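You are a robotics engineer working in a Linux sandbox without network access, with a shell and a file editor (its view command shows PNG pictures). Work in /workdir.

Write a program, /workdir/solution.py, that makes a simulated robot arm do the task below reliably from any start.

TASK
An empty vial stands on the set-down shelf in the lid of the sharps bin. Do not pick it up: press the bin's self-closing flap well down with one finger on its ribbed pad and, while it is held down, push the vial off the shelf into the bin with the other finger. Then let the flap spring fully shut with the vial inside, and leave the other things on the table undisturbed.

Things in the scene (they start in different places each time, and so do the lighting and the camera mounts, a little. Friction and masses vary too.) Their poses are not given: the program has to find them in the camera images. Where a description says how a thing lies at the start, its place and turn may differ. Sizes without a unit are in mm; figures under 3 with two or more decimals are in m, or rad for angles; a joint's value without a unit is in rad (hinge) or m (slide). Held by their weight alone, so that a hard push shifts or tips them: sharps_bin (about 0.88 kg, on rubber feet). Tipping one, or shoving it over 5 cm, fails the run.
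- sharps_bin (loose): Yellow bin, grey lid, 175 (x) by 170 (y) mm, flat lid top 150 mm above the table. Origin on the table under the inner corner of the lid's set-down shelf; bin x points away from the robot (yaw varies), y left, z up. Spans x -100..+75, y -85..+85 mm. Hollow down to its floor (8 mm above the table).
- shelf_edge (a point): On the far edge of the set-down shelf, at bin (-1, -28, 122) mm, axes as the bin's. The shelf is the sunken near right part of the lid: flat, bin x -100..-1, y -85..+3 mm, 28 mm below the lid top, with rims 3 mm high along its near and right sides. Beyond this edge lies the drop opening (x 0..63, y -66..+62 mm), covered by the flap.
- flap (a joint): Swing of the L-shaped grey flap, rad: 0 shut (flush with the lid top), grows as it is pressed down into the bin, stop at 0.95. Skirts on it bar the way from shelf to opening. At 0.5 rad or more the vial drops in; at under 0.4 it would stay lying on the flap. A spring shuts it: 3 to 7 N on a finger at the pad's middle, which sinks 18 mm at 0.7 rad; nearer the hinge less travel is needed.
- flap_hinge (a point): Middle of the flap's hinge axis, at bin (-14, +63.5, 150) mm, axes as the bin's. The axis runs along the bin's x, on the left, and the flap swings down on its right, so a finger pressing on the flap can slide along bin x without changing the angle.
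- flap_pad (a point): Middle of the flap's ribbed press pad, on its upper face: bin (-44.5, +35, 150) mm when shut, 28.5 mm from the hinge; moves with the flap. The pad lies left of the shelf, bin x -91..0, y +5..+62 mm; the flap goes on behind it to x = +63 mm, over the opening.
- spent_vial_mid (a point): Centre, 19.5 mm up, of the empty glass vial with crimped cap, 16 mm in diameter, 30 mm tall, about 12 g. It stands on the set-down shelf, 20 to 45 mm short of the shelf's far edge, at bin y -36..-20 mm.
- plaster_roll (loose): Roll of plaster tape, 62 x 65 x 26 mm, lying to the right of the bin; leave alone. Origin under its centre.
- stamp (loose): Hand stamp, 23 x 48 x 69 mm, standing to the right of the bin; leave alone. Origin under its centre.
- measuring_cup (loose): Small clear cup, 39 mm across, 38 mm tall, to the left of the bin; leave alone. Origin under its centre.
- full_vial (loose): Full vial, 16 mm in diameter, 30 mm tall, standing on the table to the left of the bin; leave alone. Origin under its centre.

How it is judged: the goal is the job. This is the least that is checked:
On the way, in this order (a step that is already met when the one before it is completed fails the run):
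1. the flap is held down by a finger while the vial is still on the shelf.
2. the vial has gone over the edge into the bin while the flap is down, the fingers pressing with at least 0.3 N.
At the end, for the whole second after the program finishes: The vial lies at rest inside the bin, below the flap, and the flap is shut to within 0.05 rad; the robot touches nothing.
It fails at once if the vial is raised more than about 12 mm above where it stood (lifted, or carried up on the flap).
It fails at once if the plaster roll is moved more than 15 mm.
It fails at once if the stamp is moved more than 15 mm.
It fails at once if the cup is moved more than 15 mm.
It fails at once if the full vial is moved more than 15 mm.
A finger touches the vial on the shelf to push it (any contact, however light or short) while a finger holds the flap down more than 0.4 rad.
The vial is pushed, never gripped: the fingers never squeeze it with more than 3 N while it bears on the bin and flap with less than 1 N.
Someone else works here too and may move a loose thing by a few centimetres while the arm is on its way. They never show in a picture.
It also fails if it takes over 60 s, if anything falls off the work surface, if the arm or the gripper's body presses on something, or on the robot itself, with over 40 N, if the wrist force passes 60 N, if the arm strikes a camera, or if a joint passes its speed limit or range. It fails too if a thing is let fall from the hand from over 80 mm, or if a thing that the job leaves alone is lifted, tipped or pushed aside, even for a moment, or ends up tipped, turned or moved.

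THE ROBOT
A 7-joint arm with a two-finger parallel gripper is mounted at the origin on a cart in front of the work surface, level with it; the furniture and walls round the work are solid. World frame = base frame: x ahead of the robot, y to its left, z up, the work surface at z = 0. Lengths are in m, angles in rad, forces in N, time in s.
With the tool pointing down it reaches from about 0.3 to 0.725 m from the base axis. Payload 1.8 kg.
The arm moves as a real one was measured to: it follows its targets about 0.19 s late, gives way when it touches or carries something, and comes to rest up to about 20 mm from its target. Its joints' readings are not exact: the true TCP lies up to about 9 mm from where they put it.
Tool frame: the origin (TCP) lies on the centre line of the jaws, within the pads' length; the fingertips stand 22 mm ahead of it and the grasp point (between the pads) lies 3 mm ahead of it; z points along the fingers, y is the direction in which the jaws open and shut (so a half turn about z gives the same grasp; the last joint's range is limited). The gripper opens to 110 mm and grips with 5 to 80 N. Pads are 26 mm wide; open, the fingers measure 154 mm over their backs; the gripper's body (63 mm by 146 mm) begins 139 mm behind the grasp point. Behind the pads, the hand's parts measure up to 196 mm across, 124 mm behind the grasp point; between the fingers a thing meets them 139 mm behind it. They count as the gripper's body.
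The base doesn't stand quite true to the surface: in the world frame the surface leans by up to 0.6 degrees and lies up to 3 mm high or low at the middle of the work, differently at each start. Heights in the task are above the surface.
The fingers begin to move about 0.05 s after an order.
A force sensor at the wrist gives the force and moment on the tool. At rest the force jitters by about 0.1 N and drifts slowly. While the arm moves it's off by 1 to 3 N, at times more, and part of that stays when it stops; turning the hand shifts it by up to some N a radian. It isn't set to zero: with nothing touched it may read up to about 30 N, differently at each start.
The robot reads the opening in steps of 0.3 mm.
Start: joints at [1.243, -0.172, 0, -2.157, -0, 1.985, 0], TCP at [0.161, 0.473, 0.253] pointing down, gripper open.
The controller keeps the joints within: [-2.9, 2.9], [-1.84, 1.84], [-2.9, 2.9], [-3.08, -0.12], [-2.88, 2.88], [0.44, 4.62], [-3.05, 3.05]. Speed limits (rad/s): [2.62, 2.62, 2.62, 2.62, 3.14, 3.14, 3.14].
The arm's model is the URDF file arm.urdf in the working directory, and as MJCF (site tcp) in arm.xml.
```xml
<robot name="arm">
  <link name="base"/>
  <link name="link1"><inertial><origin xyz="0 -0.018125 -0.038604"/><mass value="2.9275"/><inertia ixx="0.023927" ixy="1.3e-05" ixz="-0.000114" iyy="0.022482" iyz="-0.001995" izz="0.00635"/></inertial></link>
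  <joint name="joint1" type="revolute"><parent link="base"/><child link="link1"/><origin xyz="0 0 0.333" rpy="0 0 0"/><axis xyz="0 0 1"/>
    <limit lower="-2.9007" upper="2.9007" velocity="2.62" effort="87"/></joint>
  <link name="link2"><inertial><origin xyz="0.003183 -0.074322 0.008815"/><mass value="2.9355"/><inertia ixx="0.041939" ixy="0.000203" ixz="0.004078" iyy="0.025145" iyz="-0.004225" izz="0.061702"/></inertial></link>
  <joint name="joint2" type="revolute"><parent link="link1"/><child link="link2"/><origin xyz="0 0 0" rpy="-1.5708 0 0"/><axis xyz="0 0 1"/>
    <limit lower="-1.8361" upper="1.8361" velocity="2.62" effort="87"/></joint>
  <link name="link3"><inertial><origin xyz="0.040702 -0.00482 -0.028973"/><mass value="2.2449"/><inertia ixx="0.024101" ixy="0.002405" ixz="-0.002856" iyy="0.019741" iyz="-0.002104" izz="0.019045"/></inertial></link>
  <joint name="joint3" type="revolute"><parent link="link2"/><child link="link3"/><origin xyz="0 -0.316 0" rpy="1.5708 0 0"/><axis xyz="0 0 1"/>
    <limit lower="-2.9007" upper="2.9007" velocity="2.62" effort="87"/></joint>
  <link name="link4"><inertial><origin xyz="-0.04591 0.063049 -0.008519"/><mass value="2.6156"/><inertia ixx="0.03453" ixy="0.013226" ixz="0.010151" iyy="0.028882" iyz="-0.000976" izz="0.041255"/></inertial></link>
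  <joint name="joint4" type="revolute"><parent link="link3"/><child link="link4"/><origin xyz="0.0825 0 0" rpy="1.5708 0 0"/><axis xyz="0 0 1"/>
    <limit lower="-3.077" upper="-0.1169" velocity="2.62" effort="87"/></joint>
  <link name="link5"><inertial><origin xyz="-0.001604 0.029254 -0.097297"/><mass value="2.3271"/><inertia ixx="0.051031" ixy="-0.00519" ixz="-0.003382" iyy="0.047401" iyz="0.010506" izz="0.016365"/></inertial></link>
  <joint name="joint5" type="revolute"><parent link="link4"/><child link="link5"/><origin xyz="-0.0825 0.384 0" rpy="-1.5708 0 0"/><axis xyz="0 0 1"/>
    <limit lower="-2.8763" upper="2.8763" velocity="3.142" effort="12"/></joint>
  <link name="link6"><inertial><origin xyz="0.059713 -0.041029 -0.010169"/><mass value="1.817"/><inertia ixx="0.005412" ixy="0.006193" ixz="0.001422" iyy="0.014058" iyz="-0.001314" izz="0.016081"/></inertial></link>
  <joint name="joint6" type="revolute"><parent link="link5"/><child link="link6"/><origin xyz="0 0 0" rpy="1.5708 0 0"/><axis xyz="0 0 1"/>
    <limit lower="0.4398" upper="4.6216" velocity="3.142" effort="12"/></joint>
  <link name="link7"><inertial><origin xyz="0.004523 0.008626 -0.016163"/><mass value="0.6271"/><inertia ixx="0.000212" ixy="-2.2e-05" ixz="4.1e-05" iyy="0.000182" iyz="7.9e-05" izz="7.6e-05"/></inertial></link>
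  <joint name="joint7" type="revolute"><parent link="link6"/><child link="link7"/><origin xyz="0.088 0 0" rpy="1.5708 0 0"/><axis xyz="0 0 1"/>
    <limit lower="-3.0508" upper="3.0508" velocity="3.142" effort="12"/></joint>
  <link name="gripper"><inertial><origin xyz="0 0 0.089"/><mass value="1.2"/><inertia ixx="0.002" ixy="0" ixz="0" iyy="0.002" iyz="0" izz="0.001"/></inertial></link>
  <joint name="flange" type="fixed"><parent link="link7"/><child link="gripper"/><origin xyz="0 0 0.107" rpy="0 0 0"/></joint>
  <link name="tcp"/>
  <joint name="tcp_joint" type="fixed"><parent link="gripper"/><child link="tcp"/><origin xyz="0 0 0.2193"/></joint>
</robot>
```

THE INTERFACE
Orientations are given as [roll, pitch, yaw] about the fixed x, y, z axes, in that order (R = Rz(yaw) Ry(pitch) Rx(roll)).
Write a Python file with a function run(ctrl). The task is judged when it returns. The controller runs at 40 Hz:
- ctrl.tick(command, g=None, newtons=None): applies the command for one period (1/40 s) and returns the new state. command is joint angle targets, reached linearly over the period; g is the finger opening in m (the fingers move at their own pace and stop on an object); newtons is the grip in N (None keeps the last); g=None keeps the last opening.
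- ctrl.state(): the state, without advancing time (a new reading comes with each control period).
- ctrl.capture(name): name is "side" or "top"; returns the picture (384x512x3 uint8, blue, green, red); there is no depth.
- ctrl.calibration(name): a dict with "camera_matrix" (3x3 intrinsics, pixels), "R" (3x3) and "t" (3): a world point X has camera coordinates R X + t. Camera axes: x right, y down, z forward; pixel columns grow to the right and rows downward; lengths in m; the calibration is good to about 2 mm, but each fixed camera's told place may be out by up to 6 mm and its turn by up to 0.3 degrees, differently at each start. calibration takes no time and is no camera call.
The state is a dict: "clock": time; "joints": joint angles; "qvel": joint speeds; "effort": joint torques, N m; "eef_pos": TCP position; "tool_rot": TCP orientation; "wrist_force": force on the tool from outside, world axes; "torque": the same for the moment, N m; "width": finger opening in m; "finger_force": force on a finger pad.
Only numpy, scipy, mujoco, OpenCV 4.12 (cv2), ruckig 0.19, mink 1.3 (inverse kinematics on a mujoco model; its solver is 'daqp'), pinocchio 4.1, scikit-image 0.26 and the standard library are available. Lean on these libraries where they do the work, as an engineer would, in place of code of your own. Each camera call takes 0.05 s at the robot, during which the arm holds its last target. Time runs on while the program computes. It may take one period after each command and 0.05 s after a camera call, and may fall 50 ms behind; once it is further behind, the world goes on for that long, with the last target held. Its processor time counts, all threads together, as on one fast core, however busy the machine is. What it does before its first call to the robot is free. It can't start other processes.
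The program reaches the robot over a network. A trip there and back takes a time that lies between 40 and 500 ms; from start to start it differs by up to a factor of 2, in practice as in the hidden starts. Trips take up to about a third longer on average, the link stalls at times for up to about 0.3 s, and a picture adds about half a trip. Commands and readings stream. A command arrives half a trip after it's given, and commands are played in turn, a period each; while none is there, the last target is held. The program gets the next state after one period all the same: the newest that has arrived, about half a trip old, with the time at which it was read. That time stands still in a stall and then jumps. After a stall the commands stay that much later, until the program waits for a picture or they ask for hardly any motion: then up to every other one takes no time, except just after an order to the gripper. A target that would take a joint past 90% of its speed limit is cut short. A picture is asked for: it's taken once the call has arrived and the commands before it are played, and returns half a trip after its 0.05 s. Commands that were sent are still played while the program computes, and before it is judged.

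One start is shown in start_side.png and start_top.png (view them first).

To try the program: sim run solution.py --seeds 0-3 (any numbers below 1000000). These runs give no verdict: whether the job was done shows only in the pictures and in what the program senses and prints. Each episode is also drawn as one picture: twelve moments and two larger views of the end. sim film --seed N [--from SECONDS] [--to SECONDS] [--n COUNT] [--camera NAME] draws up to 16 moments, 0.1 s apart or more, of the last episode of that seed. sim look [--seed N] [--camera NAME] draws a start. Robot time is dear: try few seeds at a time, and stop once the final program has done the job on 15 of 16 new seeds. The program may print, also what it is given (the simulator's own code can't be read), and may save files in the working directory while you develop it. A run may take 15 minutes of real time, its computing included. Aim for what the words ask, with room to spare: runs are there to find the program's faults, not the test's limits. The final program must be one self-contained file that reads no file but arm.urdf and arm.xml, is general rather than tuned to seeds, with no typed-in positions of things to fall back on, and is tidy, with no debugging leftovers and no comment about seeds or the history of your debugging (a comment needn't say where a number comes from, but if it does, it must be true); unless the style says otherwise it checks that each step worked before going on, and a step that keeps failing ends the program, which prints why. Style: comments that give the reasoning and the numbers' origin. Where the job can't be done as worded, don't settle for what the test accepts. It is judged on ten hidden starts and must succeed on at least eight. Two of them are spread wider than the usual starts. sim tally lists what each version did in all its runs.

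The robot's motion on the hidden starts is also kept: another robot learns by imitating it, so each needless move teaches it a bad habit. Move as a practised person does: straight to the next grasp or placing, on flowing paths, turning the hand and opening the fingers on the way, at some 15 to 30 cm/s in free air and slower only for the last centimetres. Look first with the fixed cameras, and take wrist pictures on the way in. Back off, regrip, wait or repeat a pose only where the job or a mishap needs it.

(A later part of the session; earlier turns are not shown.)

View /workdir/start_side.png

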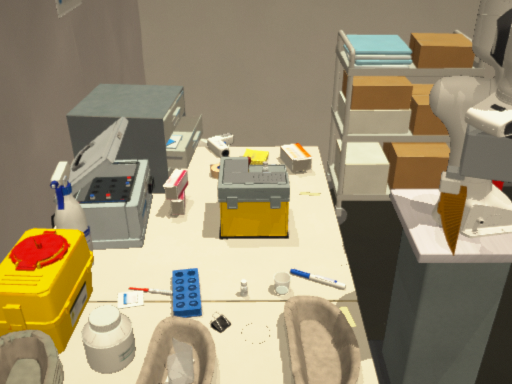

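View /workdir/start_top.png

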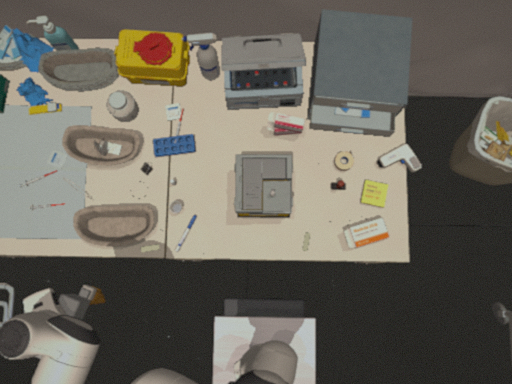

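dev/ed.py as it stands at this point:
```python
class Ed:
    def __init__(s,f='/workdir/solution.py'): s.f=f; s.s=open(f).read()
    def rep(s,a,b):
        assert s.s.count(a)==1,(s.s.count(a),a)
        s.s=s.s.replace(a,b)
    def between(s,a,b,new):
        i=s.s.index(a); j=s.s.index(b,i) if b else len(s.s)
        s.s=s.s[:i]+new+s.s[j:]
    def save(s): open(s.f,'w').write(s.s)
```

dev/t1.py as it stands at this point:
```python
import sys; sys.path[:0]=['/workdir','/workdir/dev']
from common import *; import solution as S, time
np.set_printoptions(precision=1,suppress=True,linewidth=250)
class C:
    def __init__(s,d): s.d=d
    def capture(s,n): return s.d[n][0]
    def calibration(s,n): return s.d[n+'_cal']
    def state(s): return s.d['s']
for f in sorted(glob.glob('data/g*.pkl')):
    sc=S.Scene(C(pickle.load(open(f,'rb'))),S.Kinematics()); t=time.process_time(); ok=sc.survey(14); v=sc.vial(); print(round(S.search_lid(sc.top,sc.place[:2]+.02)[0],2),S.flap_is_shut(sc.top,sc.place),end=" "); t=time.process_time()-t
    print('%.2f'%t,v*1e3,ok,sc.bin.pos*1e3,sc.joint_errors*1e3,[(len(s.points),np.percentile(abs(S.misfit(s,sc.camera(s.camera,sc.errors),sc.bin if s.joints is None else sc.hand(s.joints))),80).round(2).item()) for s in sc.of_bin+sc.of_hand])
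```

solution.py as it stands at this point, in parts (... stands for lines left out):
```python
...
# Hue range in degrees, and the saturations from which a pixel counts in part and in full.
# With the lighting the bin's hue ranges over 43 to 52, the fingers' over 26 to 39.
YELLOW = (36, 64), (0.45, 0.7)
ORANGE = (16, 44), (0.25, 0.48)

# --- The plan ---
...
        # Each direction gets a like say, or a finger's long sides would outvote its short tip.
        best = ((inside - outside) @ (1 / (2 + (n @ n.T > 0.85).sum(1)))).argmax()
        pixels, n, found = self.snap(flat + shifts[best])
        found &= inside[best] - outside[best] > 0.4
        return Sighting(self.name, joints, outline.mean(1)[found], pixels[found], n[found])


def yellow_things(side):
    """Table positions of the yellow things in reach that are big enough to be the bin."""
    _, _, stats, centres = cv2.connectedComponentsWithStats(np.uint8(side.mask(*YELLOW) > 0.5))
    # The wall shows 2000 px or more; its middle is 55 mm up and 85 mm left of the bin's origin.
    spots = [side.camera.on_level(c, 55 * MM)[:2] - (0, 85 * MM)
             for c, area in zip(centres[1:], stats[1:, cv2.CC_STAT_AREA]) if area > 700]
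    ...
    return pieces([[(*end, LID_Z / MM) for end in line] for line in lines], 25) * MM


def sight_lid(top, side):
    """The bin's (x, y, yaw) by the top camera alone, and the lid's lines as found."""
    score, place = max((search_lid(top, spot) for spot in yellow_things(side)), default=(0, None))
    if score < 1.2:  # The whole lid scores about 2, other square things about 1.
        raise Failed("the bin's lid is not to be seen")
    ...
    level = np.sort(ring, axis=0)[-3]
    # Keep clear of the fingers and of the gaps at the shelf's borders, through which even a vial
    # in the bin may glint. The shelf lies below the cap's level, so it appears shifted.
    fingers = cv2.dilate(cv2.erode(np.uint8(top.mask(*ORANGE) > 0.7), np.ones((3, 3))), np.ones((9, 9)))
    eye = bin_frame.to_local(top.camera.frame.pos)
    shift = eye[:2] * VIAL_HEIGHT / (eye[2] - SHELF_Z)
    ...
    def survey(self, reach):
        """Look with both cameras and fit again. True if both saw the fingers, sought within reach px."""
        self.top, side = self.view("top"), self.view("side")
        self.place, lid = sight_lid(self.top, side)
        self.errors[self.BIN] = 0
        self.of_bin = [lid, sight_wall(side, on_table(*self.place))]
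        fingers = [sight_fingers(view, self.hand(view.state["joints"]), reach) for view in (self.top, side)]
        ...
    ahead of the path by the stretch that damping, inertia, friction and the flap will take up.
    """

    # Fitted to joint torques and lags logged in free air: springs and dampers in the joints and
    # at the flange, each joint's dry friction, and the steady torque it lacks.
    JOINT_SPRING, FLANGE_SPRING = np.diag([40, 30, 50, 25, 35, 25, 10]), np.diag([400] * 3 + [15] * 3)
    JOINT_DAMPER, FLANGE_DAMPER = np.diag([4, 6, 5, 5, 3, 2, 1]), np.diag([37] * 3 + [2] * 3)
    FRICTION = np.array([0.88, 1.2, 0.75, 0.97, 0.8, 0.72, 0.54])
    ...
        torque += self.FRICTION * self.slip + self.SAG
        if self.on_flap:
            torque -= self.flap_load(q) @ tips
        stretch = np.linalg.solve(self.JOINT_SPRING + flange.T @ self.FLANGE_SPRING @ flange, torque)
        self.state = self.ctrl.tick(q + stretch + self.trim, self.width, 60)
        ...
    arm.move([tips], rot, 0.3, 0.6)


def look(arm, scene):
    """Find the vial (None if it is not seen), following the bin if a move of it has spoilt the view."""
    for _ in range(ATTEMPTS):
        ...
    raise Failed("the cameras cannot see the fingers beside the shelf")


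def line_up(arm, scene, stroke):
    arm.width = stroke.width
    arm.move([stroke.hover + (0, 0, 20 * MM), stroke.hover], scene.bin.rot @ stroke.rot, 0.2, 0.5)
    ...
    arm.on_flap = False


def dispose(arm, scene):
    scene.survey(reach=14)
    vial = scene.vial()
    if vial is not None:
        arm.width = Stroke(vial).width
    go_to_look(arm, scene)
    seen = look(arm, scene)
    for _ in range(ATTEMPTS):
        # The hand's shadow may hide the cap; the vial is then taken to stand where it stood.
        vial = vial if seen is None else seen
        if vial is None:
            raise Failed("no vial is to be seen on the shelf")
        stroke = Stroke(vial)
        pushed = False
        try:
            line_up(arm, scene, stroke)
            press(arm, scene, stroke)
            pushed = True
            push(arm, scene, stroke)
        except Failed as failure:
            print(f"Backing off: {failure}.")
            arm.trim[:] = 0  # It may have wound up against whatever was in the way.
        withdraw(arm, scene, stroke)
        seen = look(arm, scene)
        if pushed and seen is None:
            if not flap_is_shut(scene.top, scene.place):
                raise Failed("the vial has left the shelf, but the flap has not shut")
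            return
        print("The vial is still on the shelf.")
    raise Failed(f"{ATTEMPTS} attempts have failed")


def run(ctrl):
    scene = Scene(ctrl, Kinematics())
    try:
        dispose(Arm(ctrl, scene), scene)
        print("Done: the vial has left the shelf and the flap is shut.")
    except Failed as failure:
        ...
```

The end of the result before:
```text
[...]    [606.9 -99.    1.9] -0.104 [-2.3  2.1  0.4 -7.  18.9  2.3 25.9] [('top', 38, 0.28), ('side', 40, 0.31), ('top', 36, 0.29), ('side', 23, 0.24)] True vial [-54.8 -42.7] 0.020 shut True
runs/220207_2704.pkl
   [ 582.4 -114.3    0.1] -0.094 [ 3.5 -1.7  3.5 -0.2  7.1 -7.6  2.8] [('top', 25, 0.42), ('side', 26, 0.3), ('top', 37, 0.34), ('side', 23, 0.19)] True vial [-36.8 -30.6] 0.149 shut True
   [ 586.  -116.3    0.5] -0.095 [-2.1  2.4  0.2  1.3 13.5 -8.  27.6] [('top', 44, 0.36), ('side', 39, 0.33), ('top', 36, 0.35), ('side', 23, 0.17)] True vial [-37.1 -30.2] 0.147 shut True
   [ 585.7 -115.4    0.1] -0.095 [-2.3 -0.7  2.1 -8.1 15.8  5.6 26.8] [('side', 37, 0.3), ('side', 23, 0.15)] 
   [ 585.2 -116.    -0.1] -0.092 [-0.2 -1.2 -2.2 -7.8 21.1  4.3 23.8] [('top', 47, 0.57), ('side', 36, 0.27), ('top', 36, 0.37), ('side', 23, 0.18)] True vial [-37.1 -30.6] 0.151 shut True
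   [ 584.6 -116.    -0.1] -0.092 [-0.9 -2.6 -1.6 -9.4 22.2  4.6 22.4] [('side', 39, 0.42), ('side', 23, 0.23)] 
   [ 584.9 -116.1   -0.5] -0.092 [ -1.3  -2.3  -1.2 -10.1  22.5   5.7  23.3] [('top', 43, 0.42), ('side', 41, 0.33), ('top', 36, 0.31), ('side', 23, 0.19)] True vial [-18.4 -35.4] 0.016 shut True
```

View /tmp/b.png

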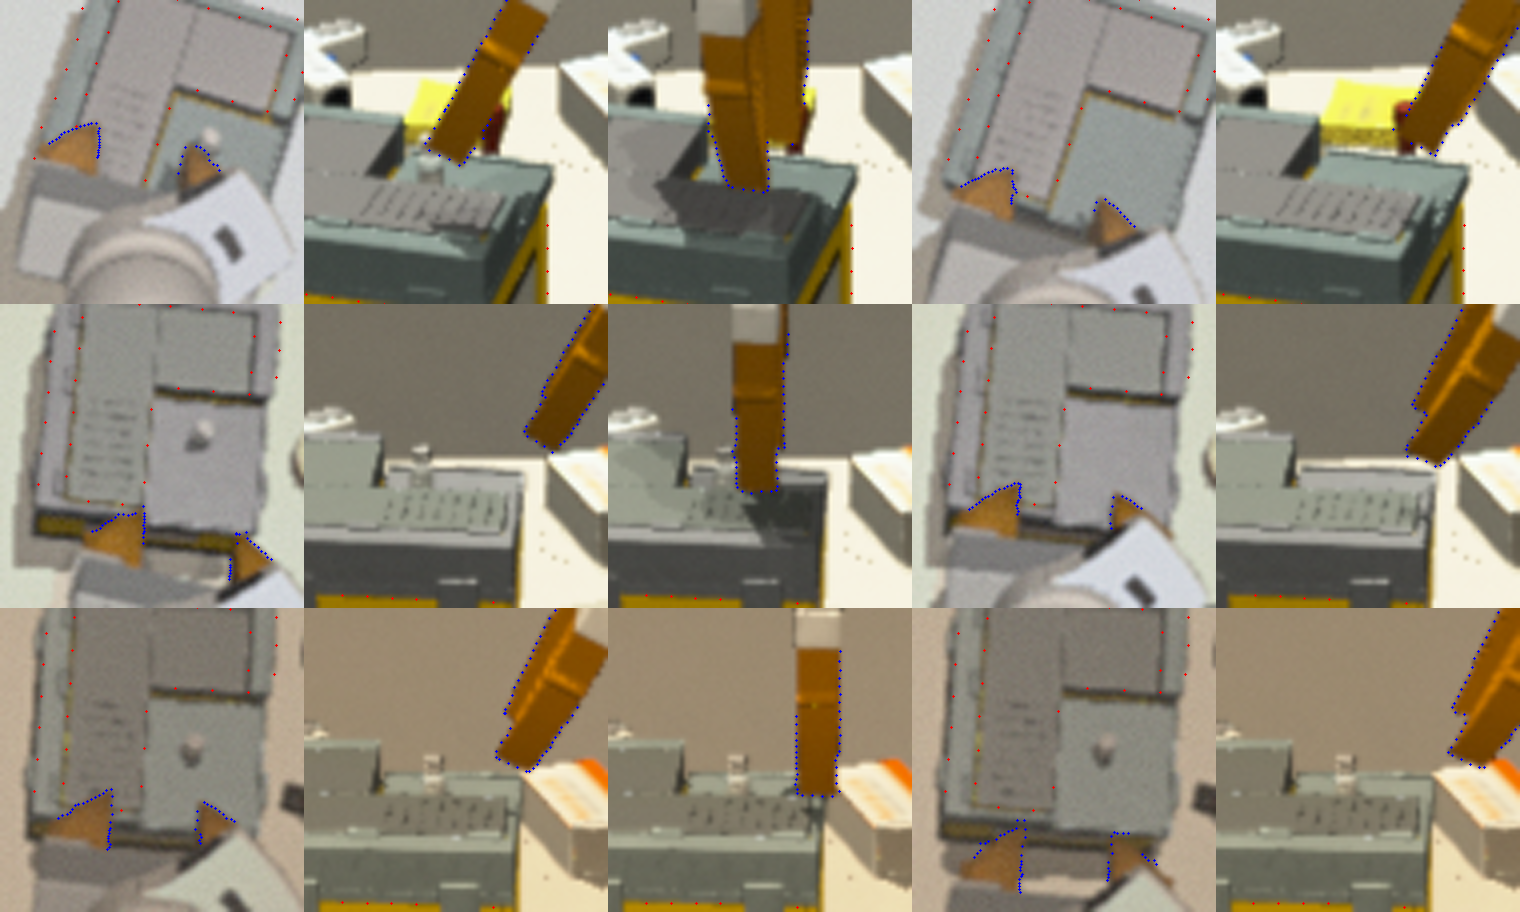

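```bash
cd /workdir/dev; python - <<'E'
from ed import Ed
e=Ed()
e.rep("ORANGE = (16, 44), (0.25, 0.48)","ORANGE = (16, 44), (0.2, 0.75)  # a long ramp: lit fingers pale to 0.5, tinted walls reach 0.3")
e.rep("inside[best] - outside[best] > 0.4","inside[best] - outside[best] > 0.25")
e.rep("top.mask(*ORANGE) > 0.7","top.mask(*ORANGE) > 0.4")
e.rep("""    _, _, stats, centres = cv2.connectedComponentsWithStats(np.uint8(side.mask(*YELLOW) > 0.5))
""","""    yellow = cv2.morphologyEx(np.uint8(side.mask(*YELLOW) > 0.5), cv2.MORPH_OPEN, np.ones((5, 5)))
    _, _, stats, centres = cv2.connectedComponentsWithStats(yellow)
""")
e.rep("# The wall shows 2000 px or more;","# The wall shows about 2000 px;")
e.rep("def sight_lid(top, side):","def sight_lid(top, spots):")
e.rep("for spot in yellow_things(side)), default","for spot in spots), default")
e.rep("""        self.place, lid = sight_lid(self.top, side)
""","""        spots = yellow_things(side)
        if self.place is not None:
            spots = [self.place[:2]] + [s for s in spots if np.linalg.norm(s - self.place[:2]) > 50 * MM]
        self.place, lid = sight_lid(self.top, spots)
""")
e.between("def look(arm","def line_up",'''def same_place(a, b):
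    return a is not None and b is not None and np.linalg.norm(a - b) < 4 * MM


def look(arm, scene, expected):
    """Find the vial (None if it is not seen), following the bin if a move of it may have spoilt the view."""
    for _ in range(ATTEMPTS):
        fingers_seen = scene.survey(reach=9)
        vial = scene.vial()
        in_place = np.linalg.norm(arm.goal() - look_pose(scene)[0]) < 20 * MM
        if fingers_seen and (in_place or same_place(vial, expected)):
            return vial
        go_to_look(arm, scene)
    raise Failed("the cameras cannot see the fingers beside the shelf")


''')
e.between("def dispose","def run(",'''def dispose(arm, scene):
    scene.survey(reach=14)
    vial = scene.vial()
    if vial is not None:
        arm.width = Stroke(vial).width
    go_to_look(arm, scene)
    seen = look(arm, scene, vial)
    # The hand's shadow may now lie on the cap, so the first sight holds unless the vial has moved.
    if seen is not None and not same_place(seen, vial):
        vial = seen
    if vial is None:
        raise Failed("no vial is to be seen on the shelf")

    for _ in range(ATTEMPTS):
        stroke, pushed = Stroke(vial), False
        try:
            line_up(arm, scene, stroke)
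            press(arm, scene, stroke)
            pushed = True
            push(arm, scene, stroke)
        except Failed as failure:
            print(f"Backing off: {failure}.")
            arm.trim[:] = 0  # It may have wound up against whatever was in the way.
        withdraw(arm, scene, stroke)
        seen = look(arm, scene, vial)
        if seen is not None:
            print("The vial is still on the shelf.")
            vial = seen
        elif pushed:
            if not flap_is_shut(scene.top, scene.place):
                raise Failed("the vial has left the shelf, but the flap has not shut")
            return
    raise Failed(f"{ATTEMPTS} attempts have failed")


''')
e.between("    # Fitted to joint torques","    JOINT_SPRING","""    # Springs in the joints and at the flange, each joint's dry friction and the steady torque it
    # lacks are rounded fits to torques logged in free air. The dampers are the gains usual with
    # these springs on this type of arm.
""")
e.save()
E
cd ..; python dev/t1.py | cut -c1-200; python dev/replay.py runs/* old/2198* old/2195* | grep -v pkl | sed 's/^.*\] \[(/[(/' | cut -c1-170; sim film --seed 16 --from 7 --to 11.5 --n 16; cat solution.py
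```

```text
1.95 True 0.44 [-35.4 -29.9] True [591.4  39.5  -0.4] [ 1.7 -0.4  1.6 -0.8  9.5 -2.9  3.1] [(37, 0.27), (27, 0.11), (26, 0.22), (27, 0.22)]
2.32 True 0.42 [-41.6 -30.6] True [476.7   2.    1. ] [ 1.3 -1.5  1.3 -1.   9.8 -9.3  6.8] [(37, 0.47), (24, 0.32), (28, 0.4), (26, 0.23)]
2.37 True 0.42 [-22.3 -20.5] True [627.8  20.9  -0.3] [ 0.1  0.3 -0.3 -0.  10.7 -5.3 -3.9] [(37, 0.48), (27, 0.1), (27, 0.3), (26, 0.19)]
2.25 True 0.42 [-29.1 -23.6] True [559.8  28.7  -0.4] [-0.9  1.2 -0.9 -0.2  1.1  3.2  1. ] [(37, 0.46), (27, 0.12), (27, 0.29), (27, 0.27)]
2.2 True 0.43 [-41.2 -29.5] True [589.2  -2.4  -0.2] [ 0.8 -2.6  0.7  1.6  5.7 -2.  -1.6] [(37, 0.25), (26, 0.15), (27, 0.49), (27, 0.21)]
2.3 True 0.43 [-28.2 -28. ] True [615.5 126.2  -0.7] [ 0.5 -0.4  0.3 -0.3  8.9 -8.5 -0.2] [(37, 0.49), (27, 0.19), (27, 0.34), (27, 0.26)]
2.22 True 0.41 [-19.  -26.1] True [571.4   9.1   1. ] [ 3.2  2.9  3.2 -3.5  4.9 -7.9  0.6] [(35, 0.58), (23, 0.16), (28, 0.27), (27, 0.23)]
2.3 True 0.54 [-35.5 -20.8] True [595.8  83.6   1.2] [ 0.3  1.2  0.2 -2.   9.6  0.1  3.8] [(37, 0.46), (27, 0.16), (27, 0.43), (27, 0.21)]
2.06 True 0.43 [-22.1 -30.7] True [540.8 123.6   0.4] [  1.4  -2.3   1.3  -0.6   6.8 -16.6  -1.7] [(37, 0.5), (27, 0.17), (27, 0.31), (25, 0.21)]
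2.06 True 0.41 [-26. -22.] True [515.7 -49.6  -1. ] [-0.8 -0.6 -1.2  2.7  5.3 -5.1 -9.8] [(37, 0.21), (27, 0.24), (27, 0.49), (27, 0.2)]
[('top', 27, 0.32), ('side', 27, 0.23), ('top', 37, 0.3), ('side', 27, 0.08)] True vial [-29.1 -33.1] 0.274 shut True
[('top', 38, 0.4), ('side', 36, 0.32), ('top', 34, 0.5), ('side', 27, 0.11)] True vial [-28.7 -33.3] 0.281 shut True
[('side', 37, 0.31), ('side', 27, 0.1)] 
[('top', 37, 0.43), ('side', 35, 0.27), ('top', 36, 0.35), ('side', 27, 0.15)] True vial [-11.8 -43.4] 0.018 shut True
[('top', 28, 0.26), ('side', 27, 0.24), ('top', 37, 0.38), ('side', 23, 0.2)] True vial [-27.3 -36.2] 0.182 shut True
[('top', 47, 0.34), ('side', 38, 0.21), ('top', 37, 0.38), ('side', 23, 0.24)] True vial [-27.3 -36.3] 0.188 shut True
[('side', 40, 0.48), ('side', 23, 0.23)] 
[('top', 39, 0.29), ('side', 40, 0.28), ('top', 36, 0.3), ('side', 23, 0.22)] True vial [-54.7 -42.7] 0.020 shut True
[('top', 25, 0.42), ('side', 26, 0.27), ('top', 37, 0.34), ('side', 23, 0.19)] True vial [-36.8 -30.6] 0.149 shut True
[('top', 42, 0.34), ('side', 40, 0.36), ('top', 36, 0.38), ('side', 23, 0.19)] True vial [-37.1 -30.2] 0.147 shut True
[('side', 41, 0.33), ('side', 23, 0.15)] 
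[('top', 45, 0.4), ('side', 39, 0.27), ('top', 36, 0.34), ('side', 23, 0.19)] True vial [-37.1 -30.6] 0.151 shut True
[('side', 39, 0.34), ('side', 23, 0.14)] 
[('top', 43, 0.37), ('side', 41, 0.3), ('top', 36, 0.32), ('side', 23, 0.16)] True vial [-18.4 -35.4] 0.016 shut True
[('top', 28, 0.27), ('side', 27, 0.23), ('top', 35, 0.58), ('side', 23, 0.16)] True vial [-19.  -26.1] 0.180 shut True
[('top', 39, 0.21), ('side', 37, 0.29), ('top', 35, 0.62), ('side', 23, 0.17)] True vial [-19.3 -25.7] 0.187 shut True
[('side', 36, 0.28), ('side', 23, 0.14)] 
[('top', 34, 0.39), ('side', 37, 0.32), ('top', 35, 0.71), ('side', 23, 0.19)] True vial [-19.3  -7.9] 0.012 shut True
[('top', 27, 0.29), ('side', 26, 0.23), ('top', 37, 0.5), ('side', 27, 0.18)] True vial [-22.1 -30.7] 0.272 shut True
[('top', 53, 0.39), ('side', 42, 0.38), ('top', 37, 0.49), ('side', 27, 0.18)] True vial [-22.1 -30.5] 0.269 shut True
[('side', 40, 0.29), ('side', 26, 0.19)] 
[('top', 48, 0.32), ('side', 42, 0.32), ('top', 37, 0.47), ('side', 27, 0.22)] True vial [-14.4  -8.5] 0.029 shut True
[('top', 27, 0.38), ('side', 28, 0.22), ('top', 37, 0.19), ('side', 27, 0.22)] True vial [-30.9 -33.5] 0.252 shut True
[('top', 44, 0.62), ('side', 47, 0.39), ('top', 36, 0.23), ('side', 27, 0.3)] True vial [-31.  -33.5] 0.243 shut True
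[('side', 41, 0.35), ('side', 27, 0.21)] 
[('top', 43, 0.15), ('side', 39, 0.39), ('top', 36, 0.22), ('side', 27, 0.23)] True vial [-10.2  -8.2] 0.016 shut True
[('top', 27, 0.51), ('side', 27, 0.21), ('top', 37, 0.25), ('side', 27, 0.22)] True vial [-25.9 -21.9] 0.212 shut True
[('top', 41, 0.24), ('side', 40, 0.43), ('top', 37, 0.24), ('side', 27, 0.24)] True vial [-25.8 -22. ] 0.212 shut True
[('side', 37, 0.36), ('side', 27, 0.21)] 
[('top', 48, 0.22), ('side', 41, 0.37), ('top', 36, 0.2), ('side', 27, 0.27)] True vial [-16.9 -66.8] 0.023 shut True
[('top', 27, 0.44), ('side', 27, 0.31), ('top', 37, 0.35), ('side', 27, 0.17)] True vial [-41.2 -20. ] 0.318 shut True
[('top', 51, 0.31), ('side', 36, 0.21), ('top', 36, 0.38), ('side', 27, 0.26)] True vial [-41.4 -20.3] 0.315 shut True
[('side', 39, 0.22), ('side', 27, 0.2)] 
[('top', 51, 0.26), ('side', 36, 0.18), ('top', 37, 0.44), ('side', 27, 0.36)] True vial [-22.3 -30. ] 0.023 shut True
[('top', 27, 0.44), ('side', 27, 0.22), ('top', 36, 0.56), ('side', 27, 0.14)] True vial [-34.1 -32.3] 0.095 shut True
[('top', 46, 0.45), ('side', 41, 0.37), ('top', 35, 0.57), ('side', 27, 0.27)] True vial [-34.1 -32.6] 0.088 shut True
[('side', 41, 0.33), ('side', 27, 0.19)] 
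[('top', 47, 0.47), ('side', 43, 0.39), ('top', 36, 0.56), ('side', 27, 0.28)] True vial [-13.6 -53.1] 0.015 shut True
[('top', 27, 0.25), ('side', 27, 0.23), ('top', 37, 0.4), ('side', 23, 0.13)] True vial [-41.9 -19.4] 0.165 shut True
[('top', 46, 0.31), ('side', 36, 0.25), ('top', 36, 0.46), ('side', 23, 0.18)] True vial [-41.8 -19.1] 0.170 shut True
[('side', 37, 0.28), ('side', 23, 0.18)] 
[('top', 42, 0.21), ('side', 36, 0.29), ('top', 37, 0.45), ('side', 23, 0.16)] True vial [-18.3  -8.6] 0.023 shut True
[('top', 27, 0.29), ('side', 28, 0.2), ('top', 37, 0.26), ('side', 26, 0.18)] True vial [-27.7 -27.8] 0.267 shut True
[('top', 45, 0.38), ('side', 39, 0.3), ('top', 36, 0.25), ('side', 26, 0.19)] True vial [-27.7 -27.5] 0.264 shut True
[('side', 40, 0.31), ('side', 26, 0.12)] 
[('top', 47, 0.44), ('side', 44, 0.32), ('top', 36, 0.25), ('side', 26, 0.21)] True vial [-64.4 -28.1] 0.033 shut True
[('side', 41, 0.26), ('side', 26, 0.17)] 
[('top', 51, 0.36), ('side', 62, 0.31), ('top', 37, 0.25), ('side', 26, 0.21)] True vial [-62.4 -27.4] 0.023 shut True
[('side', 41, 0.32), ('side', 26, 0.15)] 
[('top', 49, 0.41), ('side', 62, 0.34), ('top', 36, 0.26), ('side', 26, 0.2)] True vial [-62.8 -29.8] 0.023 shut True
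[('top', 28, 0.27), ('side', 27, 0.23), ('top', 35, 0.58), ('side', 23, 0.16)] True vial [-19.  -26.1] 0.180 shut True
[('top', 37, 0.3), ('side', 37, 0.3), ('top', 36, 0.62), ('side', 23, 0.18)] True vial [-19.2 -25.7] 0.188 shut True
[('top', 33, 0.28), ('side', 37, 0.24), ('top', 35, 0.64), ('side', 23, 0.16)] True vial [-19.2 -25.6] 0.181 shut True
[('top', 34, 0.31), ('side', 38, 0.25), ('top', 35, 0.7), ('side', 23, 0.18)] True vial [-19.3 -25.6] 0.174 shut True
[('top', 27, 0.42), ('side', 27, 0.2), ('top', 37, 0.46), ('side', 27, 0.16)] True vial [-35.5 -20.8] 0.217 shut True
[('top', 46, 0.42), ('side', 36, 0.33), ('top', 37, 0.44), ('side', 27, 0.27)] True vial [-35.5 -20.9] 0.221 shut True
[('side', 38, 0.31), ('side', 27, 0.16)] 
[('top', 47, 0.35), ('side', 36, 0.23), ('top', 37, 0.46), ('side', 26, 0.22)] True vial [-37.5 -32.6] 0.017 shut True
[('top', 27, 0.38), ('side', 26, 0.23), ('top', 37, 0.47), ('side', 24, 0.32)] True vial [-41.6 -30.6] 0.136 shut True
[('top', 38, 0.46), ('side', 40, 0.34), ('top', 37, 0.49), ('side', 24, 0.27)] True vial [-41.6 -30.4] 0.133 shut True
[('side', 39, 0.3), ('side', 24, 0.27)] 
[('top', 37, 0.46), ('side', 40, 0.26), ('top', 37, 0.57), ('side', 23, 0.31)] True vial [-31.7  -6.6] 0.016 shut True
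[('top', 28, 0.47), ('side', 27, 0.21), ('top', 37, 0.25), ('side', 26, 0.15)] True vial [-41.2 -29.5] 0.298 shut True
[('top', 42, 0.45), ('side', 34, 0.4), ('top', 37, 0.31), ('side', 26, 0.25)] True vial [-41.2 -29.5] 0.299 shut True
[('side', 40, 0.33), ('side', 26, 0.23)] 
[('top', 41, 0.38), ('side', 36, 0.44), ('top', 37, 0.3), ('side', 26, 0.19)] True vial [-13.  -29.4] 0.015 shut True
picture: /workdir/pics/part_0_16.png
"""Hold the sharps bin's flap down with the left finger and sweep the vial in with the right.

The jaws stand across the bin, one fingertip over the flap's pad and the other behind the vial.
The hand sinks until the flap is well open, then slides along the hinge: the flap's angle stays
as it is while the side of the right finger pushes the vial over the shelf's edge.

That side is a wedge only some 10 mm wide where it meets the vial, less than the cameras and the
joint readings may be out. So the fingers are measured in the same pictures as the bin (Scene),
and the soft arm is steered with a model of its springs and friction (Arm).
"""
from collections import deque, namedtuple
from pathlib import Path

import cv2
import mink
import mujoco
import numpy as np
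import ruckig
from scipy.interpolate import BSpline
from scipy.optimize import least_squares
from scipy.spatial.transform import Rotation, Slerp

MM = 1e-3
DT = 1 / 40

# --- Sizes from the task's description (bin frame, tool frame) ---
LID_Z, SHELF_Z = 150 * MM, 122 * MM
SHELF_EDGE_X = -1 * MM
HINGE_Y = 63.5 * MM
PAD_NEAR_X = -91 * MM
VIAL_RADIUS, VIAL_HEIGHT = 8 * MM, 30 * MM
TIP_AHEAD = 22 * MM
FINGER_HALF_WIDTH = 13 * MM

# --- Shapes and colours measured in the cameras' pictures ---
# A finger is a wedge with a flat inner face: (height above the tip, thickness).
FINGER_PROFILE = np.array([(0, 2.5), (14, 10), (34, 20.5), (54, 28.5), (74, 34)]) * MM
# Seen from above, in mm: the lid top's outer edges, and the thin gaps round the shut flap.
LID_EDGES = [((-95, 84), (70, 84)), ((75, -80), (75, 80)), ((5, -84), (70, -84)), ((0, -80), (0, 0))]
LID_GAPS = [((63.5, -62), (63.5, 58)), ((-88, 63.5), (60, 63.5)), ((4, -67), (60, -67)),
            ((-92, 8), (-92, 58)), ((-88, 4), (-4, 4))]
# Seen from the side, in mm, clockwise round the yellow left wall: the lid's lower edge with its
# two clips, and the black foot. The wall's upright ends depend on the bin's yaw.
WALL_EDGES = [((66, 85, 110), (57, 85, 110)), ((52.7, 87, 104), (52.7, 87, 94)),
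              ((26.4, 87, 94), (26.4, 87, 104)), ((20, 85, 110), (-45, 85, 110)),
              ((-51.4, 87, 104), (-51.4, 87, 94)), ((-77.7, 87, 94), (-77.7, 87, 104)),
              ((-82, 85, 110), (-91, 85, 110)), ((-90, 85, 9.3), (65, 85, 9.3))]
WALL_CORNERS = np.array([(x, y, 0) for x in (-95.7, 70.5) for y in (-80.5, 80.5)])
# Hue range in degrees, and the saturations from which a pixel counts in part and in full.
# With the lighting the bin's hue ranges over 43 to 52, the fingers' over 26 to 39.
YELLOW = (36, 64), (0.45, 0.7)
ORANGE = (16, 44), (0.2, 0.75)  # a long ramp: lit fingers pale to 0.5, tinted walls reach 0.3

# --- The plan ---
PUSH_Z = SHELF_Z + 5 * MM    # low, so that the vial slides and does not topple
FLAP_ANGLE = 0.72            # midway between the 0.5 rad needed and the stop at 0.95
HOVER_Z = LID_Z + 12 * MM    # clears the vial's cap by 10 mm
LOOK_X = -92 * MM            # over the lid's near edge, so that the hand hides none of the vial
LOOK_Z = LID_Z + 40 * MM
AIM = 4.5 * MM               # vial's axis to the inner face: mid wedge at half the vial's height
LOOK_ANGLE = np.radians(18)  # between hand and top camera's ray: the wrist then hides no fingertip
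DOWN = np.diag([1.0, -1.0, -1.0])  # the hand pointing down, its jaws across the bin
ATTEMPTS = 3


class Failed(Exception):
    """A step did not work; the message says why."""


class Frame(namedtuple("Frame", "pos rot")):
    def to_world(self, points):
        return np.asarray(points) @ self.rot.T + self.pos

    def to_local(self, points):
        return (np.asarray(points) - self.pos) @ self.rot


def rotation(vector):
    return cv2.Rodrigues(np.asarray(vector, float))[0]


def on_table(x, y, yaw):
    return Frame(np.array([x, y, 0.0]), rotation([0, 0, yaw]))


class Kinematics:
    """The arm's model. A hand pose is the tool frame moved to midway between the fingertips."""

    def __init__(self):
        self.model = mujoco.MjModel.from_xml_path(str(Path(__file__).with_name("arm.xml")))
        self.model.site("tcp").pos[2] += TIP_AHEAD
        self.data = mujoco.MjData(self.model)
        self.config = mink.Configuration(self.model)
        self.reach = mink.FrameTask("tcp", "site", position_cost=1.0, orientation_cost=0.3)
        # Holding joint 3 uses up the spare freedom and keeps the elbow upright.
        self.elbow = mink.PostureTask(self.model, cost=np.eye(7)[2])
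        self.limits = [mink.ConfigurationLimit(self.model, min_distance_from_limits=0.04)]

    def hand(self, q):
        self.data.qpos[:] = q
        mujoco.mj_kinematics(self.model, self.data)
        return Frame(self.data.site_xpos[0].copy(), self.data.site_xmat[0].reshape(3, 3).copy())

    def dynamics(self, q, acceleration):
        """Jacobians of the fingertips' position and of the flange, and the inertial torque."""
        self.hand(q)
        mujoco.mj_comPos(self.model, self.data)
        mujoco.mj_makeM(self.model, self.data)
        tips, flange, torque = np.zeros((3, 7)), np.zeros((6, 7)), np.zeros(7)
        mujoco.mj_jacSite(self.model, self.data, tips, None, 0)
        mujoco.mj_jacBody(self.model, self.data, flange[:3], flange[3:], self.model.body("gripper").id)
        mujoco.mj_mulM(self.model, self.data, torque, acceleration)
        return tips, flange, torque

    def track(self, q, hands):
        """Joint angles through a row of closely spaced hand poses, going on from q."""
        self.config.update(q)
        self.elbow.set_target(q)
        path = []
        for hand in hands:
            self.reach.set_target(mink.SE3.from_rotation_and_translation(mink.SO3.from_matrix(hand.rot), hand.pos))
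            step = mink.solve_ik(self.config, [self.reach, self.elbow], DT, "daqp", 1e-6, limits=self.limits)
            self.config.integrate_inplace(step, DT)
            path.append(self.config.q)
        if np.linalg.norm(self.hand(path[-1]).pos - hands[-1].pos) > 3 * MM:
            raise Failed("the bin is out of the arm's reach")
        return np.array(path)


# ------------------------------------------------------------------ pictures

class Camera(namedtuple("Camera", "matrix frame")):
    def project(self, points):
        p = self.frame.to_local(points) @ self.matrix.T
        return p[..., :2] / p[..., 2:]

    def on_level(self, pixel, z):
        ray = self.frame.rot @ np.linalg.solve(self.matrix, [*pixel, 1])
        return self.frame.pos + ray * (z - self.frame.pos[2]) / ray[2]


# Outline points of a thing in its own frame, the pixels where they were found and the outline's
# normals there. joints is the arm's reading if the thing is the hand, None if it is the bin.
Sighting = namedtuple("Sighting", "camera joints points pixels normals")


def sample(image, pixels, how=cv2.INTER_CUBIC):
    return cv2.remap(image, pixels.astype(np.float32), None, how, borderMode=cv2.BORDER_REPLICATE)


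def pieces(segments, length):
    """Cut segments into pieces of about this length, each a row of 8 points."""
    rows = []
    for a, b in segments:
< truncated lines 232-473 >
...(self, reach):
        """Look with both cameras and fit again. True if both saw the fingers, sought within reach px."""
        self.top, side = self.view("top"), self.view("side")
        spots = yellow_things(side)
        if self.place is not None:
            spots = [self.place[:2]] + [s for s in spots if np.linalg.norm(s - self.place[:2]) > 50 * MM]
        self.place, lid = sight_lid(self.top, spots)
        self.errors[self.BIN] = 0
        self.of_bin = [lid, sight_wall(side, on_table(*self.place))]
        fingers = [sight_fingers(view, self.hand(view.state["joints"]), reach) for view in (self.top, side)]
        fingers = [seen for seen in fingers if len(seen.points) >= 12]
        self.of_hand += fingers
        self.fit()
        return len(fingers) == 2

    def vial(self):
        """The vial's (x, y) on the shelf in the last survey, or None."""
        spot, contrast = find_vial(self.top, on_table(*self.place))
        # A cap shows a contrast of 0.09 to 0.32, by the lid's shade; the bare shelf up to 0.03.
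        if contrast < max(0.04, 0.5 * self.cap_contrast):
            return None
        self.cap_contrast = contrast
        return spot

    def confirm(self):
        """With the arm over the bin only the side camera sees: check the bin, refine the hand."""
        side = self.view("side")
        wall = sight_wall(side, self.bin)
        # A move along one edge leaves that edge in place, so level and upright ones must both fit.
        fits, upright = abs(misfit(wall, side.camera, self.bin)) < 1.2, abs(wall.normals[:, 0]) > 0.7
        if (fits & upright).sum() < 3 or (fits & ~upright).sum() < 6:
            raise Failed("the bin was moved")
        self.of_bin.append(wall)
        self.of_hand.append(sight_fingers(side, self.hand(side.state["joints"]), 3))
        self.fit()


# -------------------------------------------------------------------- motion

def timing(length, speed, acceleration):
    """Share of the way done at each period of a smooth move from rest to rest."""
    move = ruckig.InputParameter(1)
    move.target_position = [length]
    move.max_velocity, move.max_acceleration, move.max_jerk = [speed], [acceleration], [6 * acceleration]
    profile = ruckig.Trajectory(1)
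    ruckig.Ruckig(1).calculate(move, profile)
    times = np.arange(1, np.ceil(profile.duration / DT) + 1) * DT
    return np.clip([profile.at_time(t)[0][0] / length for t in times], 0, 1)


class Arm:
    """Follows paths to about a millimetre, though the arm is soft and its readings come late.

    The robot pulls each joint to its target through springs and dampers, so a target is set
    ahead of the path by the stretch that damping, inertia, friction and the flap will take up.
    """

    # Springs in the joints and at the flange, each joint's dry friction and the steady torque it
    # lacks are rounded fits to torques logged in free air. The dampers are the gains usual with
    # these springs on this type of arm.
    JOINT_SPRING, FLANGE_SPRING = np.diag([40, 30, 50, 25, 35, 25, 10]), np.diag([400] * 3 + [15] * 3)
    JOINT_DAMPER, FLANGE_DAMPER = np.diag([4, 6, 5, 5, 3, 2, 1]), np.diag([37] * 3 + [2] * 3)
    FRICTION = np.array([0.88, 1.2, 0.75, 0.97, 0.8, 0.72, 0.54])
    SAG = np.array([-0.2, -2.05, 0.1, 1.07, -0.1, -0.1, 0.0])
    # Felt at the wrist on this stroke: N at first touch and when held down, and drag per N.
    FLAP_SPRING, FLAP_FRICTION = (2.9, 4.8), 0.65
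    TRIM_RATE = 1.0    # 1/s: stable with readings that are up to 0.6 s behind the commands
    FORCE_LIMIT = 14   # N: twice the flap's 7 N, and far below the wrist's 60 N

    def __init__(self, ctrl, scene):
        self.ctrl, self.scene, self.kinematics = ctrl, scene, scene.kinematics
        self.state = ctrl.state()
        self.planned = deque([self.state["joints"]] * 22, maxlen=22)  # 0.55 s: a trip and a stall
        self.trim, self.slip = np.zeros(7), np.zeros(7)
        self.force_zero, self.force = self.state["wrist_force"], np.zeros(3)
        self.on_flap = self.sliding = False
        self.width = None

    def tips(self):
        """Where the point between the fingertips is, in the bin's frame."""
        return self.scene.bin.to_local(self.scene.hand(self.state["joints"]).pos)

    def goal(self):
        """Where that point was last sent."""
        return self.scene.bin.to_local(self.scene.hand(self.planned[-1]).pos)

    def zero_force(self):
        self.state = self.ctrl.state()
        self.force_zero, self.force = self.state["wrist_force"], np.zeros(3)

    def flap_load(self, q):
        """The force the flap is expected to put on the finger: its spring, and the drag of sliding."""
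        bin_frame = self.scene.bin
        tips = bin_frame.to_local(self.scene.hand(q).pos)
        angle = flap_angle(tips, self.width)
        spring = np.interp(angle, [0, 0.02, FLAP_ANGLE], [0, *self.FLAP_SPRING])
        # Friction differs from run to run: where more drag is felt than expected, up to 6 N, that counts.
        drag = np.clip(-(self.force @ bin_frame.rot)[0], self.FLAP_FRICTION * spring, 6) if self.sliding else 0
        return bin_frame.rot @ [-drag, -spring * np.sin(angle), spring * np.cos(angle)]

    def step(self, q, velocity=np.zeros(7), acceleration=np.zeros(7)):
        tips, flange, torque = self.kinematics.dynamics(q, acceleration)
        # The link's delay varies, so the reading is compared with the nearest recent point of the path.
        errors = np.array(self.planned)[:-4] - self.state["joints"]
        error = errors[np.argmin(np.linalg.norm(errors @ tips.T, axis=1))]
        self.planned.append(q)
        slow = 1 / (1 + (np.linalg.norm(velocity) / 0.4) ** 4)
        self.trim = np.clip(self.trim + slow * self.TRIM_RATE * DT * error, -0.04, 0.04)
        # Friction is met in the direction the joint is to move, or, if it rests, has yet to move.
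        self.slip += 0.5 * (np.clip(velocity / 0.01 + slow * np.clip(error / 0.002, -0.9, 0.9), -1, 1) - self.slip)
        torque += (self.JOINT_DAMPER + flange.T @ self.FLANGE_DAMPER @ flange) @ velocity
        torque += self.FRICTION * self.slip + self.SAG
        if self.on_flap:
            torque -= self.flap_load(q) @ tips
        stretch = np.linalg.solve(self.JOINT_SPRING + flange.T @ self.FLANGE_SPRING @ flange, torque)
        self.state = self.ctrl.tick(q + stretch + self.trim, self.width, 60)
        self.force += 0.25 * (self.state["wrist_force"] - self.force_zero - self.force)

    def move(self, points, rot, speed, acceleration, turn_from=0.0, watch=None):
        """Move the fingertips on a smooth curve drawn toward points (bin frame), ending on the last.

        The hand turns to rot (world frame) over the part of the way that follows turn_from.
        """
        start = self.scene.hand(self.planned[-1])
        corners = np.vstack([start.pos, self.scene.bin.to_world(points)])
        degree = min(2, len(points))
        knots = np.r_[[0] * degree, np.linspace(0, 1, len(corners) - degree + 1), [1] * degree]
        curve = BSpline(knots, corners, degree)(np.linspace(0, 1, 200))
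        way = np.r_[0, np.linalg.norm(np.diff(curve, axis=0), axis=1).cumsum()]
        turn = Rotation.from_matrix([start.rot, rot])
        # A turn about the fingertips swings the flange, 0.24 m behind them; that counts as way too.
        swing = 0.24 * np.linalg.norm(start.rot[:, 2] - rot[:, 2]) / (1 - turn_from)
        shares = timing(max(way[-1], swing, MM), speed, acceleration)
        places = np.column_stack([np.interp(shares * way[-1], way, axis) for axis in curve.T])
        turned = np.clip((shares - turn_from) / (1 - turn_from), 0, 1)
        if turn_from:
            turned = turned ** 2 * (2 - turned)
        hands = [Frame(*pose) for pose in zip(places, Slerp([0, 1], turn)(turned).as_matrix())]
        offset = self.scene.joint_errors
        path = self.kinematics.track(self.planned[-1] + offset, hands + hands[-1:]) - offset
        path = np.vstack([self.planned[-1], path])
        velocity = np.gradient(path, DT, axis=0)
        for sample_of_path in list(zip(path, velocity, np.gradient(velocity, DT, axis=0)))[1:]:
            self.step(*sample_of_path)
            if watch:
                watch()

    def settle(self, arrived, seconds, watch=None):
        """Hold the path's end until arrived() is true; False if that takes longer than this."""
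        for _ in range(round(seconds / DT)):
            if arrived():
                return True
            self.step(self.planned[-1])
            if watch:
                watch()
        return arrived()

    def guard(self):
        if np.linalg.norm(self.force) > self.FORCE_LIMIT:
            raise Failed("a finger met something hard")


# ------------------------------------------------------------------- the job

def flap_angle(tips, width):
    """The angle to which the left fingertip's outer edge holds the flap."""
    return np.arctan2(max(LID_Z - tips[2], 0), HINGE_Y - (tips[1] + width / 2 + FINGER_PROFILE[0, 1]))


class Stroke:
    """The opening, the hand's turn and the fingertips' way, in the bin's frame, for a vial at this place."""

    def __init__(self, vial):
        depth = LID_Z - PUSH_Z
        lever = depth / np.sin(FLAP_ANGLE)
        left = HINGE_Y - depth / np.tan(FLAP_ANGLE) - FINGER_PROFILE[0, 1]
        right = vial[1] + AIM
        # The left finger must come down clear of the lid's near rim, the right one behind the
        # vial. If that leaves under 12 mm of room, the jaws are set askew, the left one ahead.
        touching = vial[0] - VIAL_RADIUS - FINGER_HALF_WIDTH
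        room = touching - (PAD_NEAR_X + FINGER_HALF_WIDTH)
        lead = max(12 * MM - room, 0)
        skew = np.arctan2(lead, left - right)
        if skew > 0.4 or left - right > 100 * MM:
            raise Failed("the vial stands where no finger can get behind it")
        right += FINGER_HALF_WIDTH * np.sin(skew)
        self.width = np.hypot(left - right, lead)
        self.rot = rotation([0, 0, -skew]) @ DOWN
        x, y = touching - min(10 * MM, (room + lead) / 2) + lead / 2, (left + right) / 2
        # The fingertip follows the pad's arc about the hinge, so it need not slip on the way down.
        self.arc = np.array([(x, y + lever * (np.cos(FLAP_ANGLE) - np.cos(a)), LID_Z - lever * np.sin(a))
                             for a in np.linspace(0, FLAP_ANGLE, 4)])
        self.hover = np.array([x, self.arc[0, 1], HOVER_Z])
        # The finger's side ends just past the edge, with the vial's axis a whole radius beyond it.
        self.end = np.array([SHELF_EDGE_X + 2 * MM - FINGER_HALF_WIDTH + lead / 2, y, PUSH_Z])


def look_pose(scene):
    """Fingertips (bin frame) and turn of a hand leaning back so that the top camera sees past the wrist."""
    tips = scene.bin.to_world([LOOK_X, 0, LOOK_Z])
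    radius = np.linalg.norm(tips[:2])
    outward = np.array([*tips[:2], 0]) / radius
    # Near the base, leaning back would fold the elbow to its limit; a higher hand spares it that.
    tips[2] += 0.6 * max(0.45 - radius, 0)
    ray = tips - scene.told["top"].frame.pos
    lean = LOOK_ANGLE + np.arctan2(ray @ outward, -ray[2])
    return scene.bin.to_local(tips), rotation(lean * np.cross(outward, [0, 0, 1])) @ scene.bin.rot @ DOWN


def go_to_look(arm, scene):
    tips, rot = look_pose(scene)
    arm.move([tips], rot, 0.3, 0.6)


def same_place(a, b):
    return a is not None and b is not None and np.linalg.norm(a - b) < 4 * MM


def look(arm, scene, expected):
    """Find the vial (None if it is not seen), following the bin if a move of it may have spoilt the view."""
    for _ in range(ATTEMPTS):
        fingers_seen = scene.survey(reach=9)
        vial = scene.vial()
        in_place = np.linalg.norm(arm.goal() - look_pose(scene)[0]) < 20 * MM
        if fingers_seen and (in_place or same_place(vial, expected)):
            return vial
        go_to_look(arm, scene)
    raise Failed("the cameras cannot see the fingers beside the shelf")


def line_up(arm, scene, stroke):
    arm.width = stroke.width
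    arm.move([stroke.hover + (0, 0, 20 * MM), stroke.hover], scene.bin.rot @ stroke.rot, 0.2, 0.5)
    scene.confirm()


def press(arm, scene, stroke):
    arm.zero_force()
    arm.on_flap = True
    arm.move(stroke.arc, scene.bin.rot @ stroke.rot, 0.05, 0.15, watch=arm.guard)

    def held_down():
        tips = arm.tips()
        return (flap_angle(tips, stroke.width) > 0.6 and arm.state["finger_force"] > 0.5
                and abs(tips[1] - stroke.end[1]) < 3 * MM)

    if not arm.settle(held_down, 3.0, arm.guard):
        raise Failed("the flap is not held down with the other finger behind the vial")


def push(arm, scene, stroke):
    arm.sliding = True
    arm.move([stroke.end], scene.bin.rot @ stroke.rot, 0.035, 0.1, watch=arm.guard)
    # The reading that shows the end reached comes a trip late, which gives the vial time to fall.
    if not arm.settle(lambda: arm.tips()[0] > stroke.end[0] - 2 * MM, 3.0, arm.guard):
        raise Failed("the push stopped short of the edge")


def withdraw(arm, scene, stroke):
    """Rise along the flap's arc, so that it shuts gently, and draw back to look at the shelf."""
    arm.sliding = False
    x, _, z = arm.goal()
    way = [(x, arc_y, arc_z) for _, arc_y, arc_z in stroke.arc[::-1] if arc_z > z + 2 * MM]
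    tips, rot = look_pose(scene)
    arm.move(way + [(x, stroke.hover[1], LOOK_Z), tips], rot, 0.18, 0.15, turn_from=0.2)
    arm.on_flap = False


def dispose(arm, scene):
    scene.survey(reach=14)
    vial = scene.vial()
    if vial is not None:
        arm.width = Stroke(vial).width
    go_to_look(arm, scene)
    seen = look(arm, scene, vial)
    # The hand's shadow may now lie on the cap, so the first sight holds unless the vial has moved.
    if seen is not None and not same_place(seen, vial):
        vial = seen
    if vial is None:
        raise Failed("no vial is to be seen on the shelf")

    for _ in range(ATTEMPTS):
        stroke, pushed = Stroke(vial), False
        try:
            line_up(arm, scene, stroke)
            press(arm, scene, stroke)
            pushed = True
            push(arm, scene, stroke)
        except Failed as failure:
            print(f"Backing off: {failure}.")
            arm.trim[:] = 0  # It may have wound up against whatever was in the way.
        withdraw(arm, scene, stroke)
        seen = look(arm, scene, vial)
        if seen is not None:
            print("The vial is still on the shelf.")
            vial = seen
        elif pushed:
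            if not flap_is_shut(scene.top, scene.place):
                raise Failed("the vial has left the shelf, but the flap has not shut")
            return
    raise Failed(f"{ATTEMPTS} attempts have failed")


def run(ctrl):
    scene = Scene(ctrl, Kinematics())
    try:
        dispose(Arm(ctrl, scene), scene)
        print("Done: the vial has left the shelf and the flap is shut.")
    except Failed as failure:
        print(f"Stopped: {failure}.")
```

View /workdir/pics/part_0_16.png

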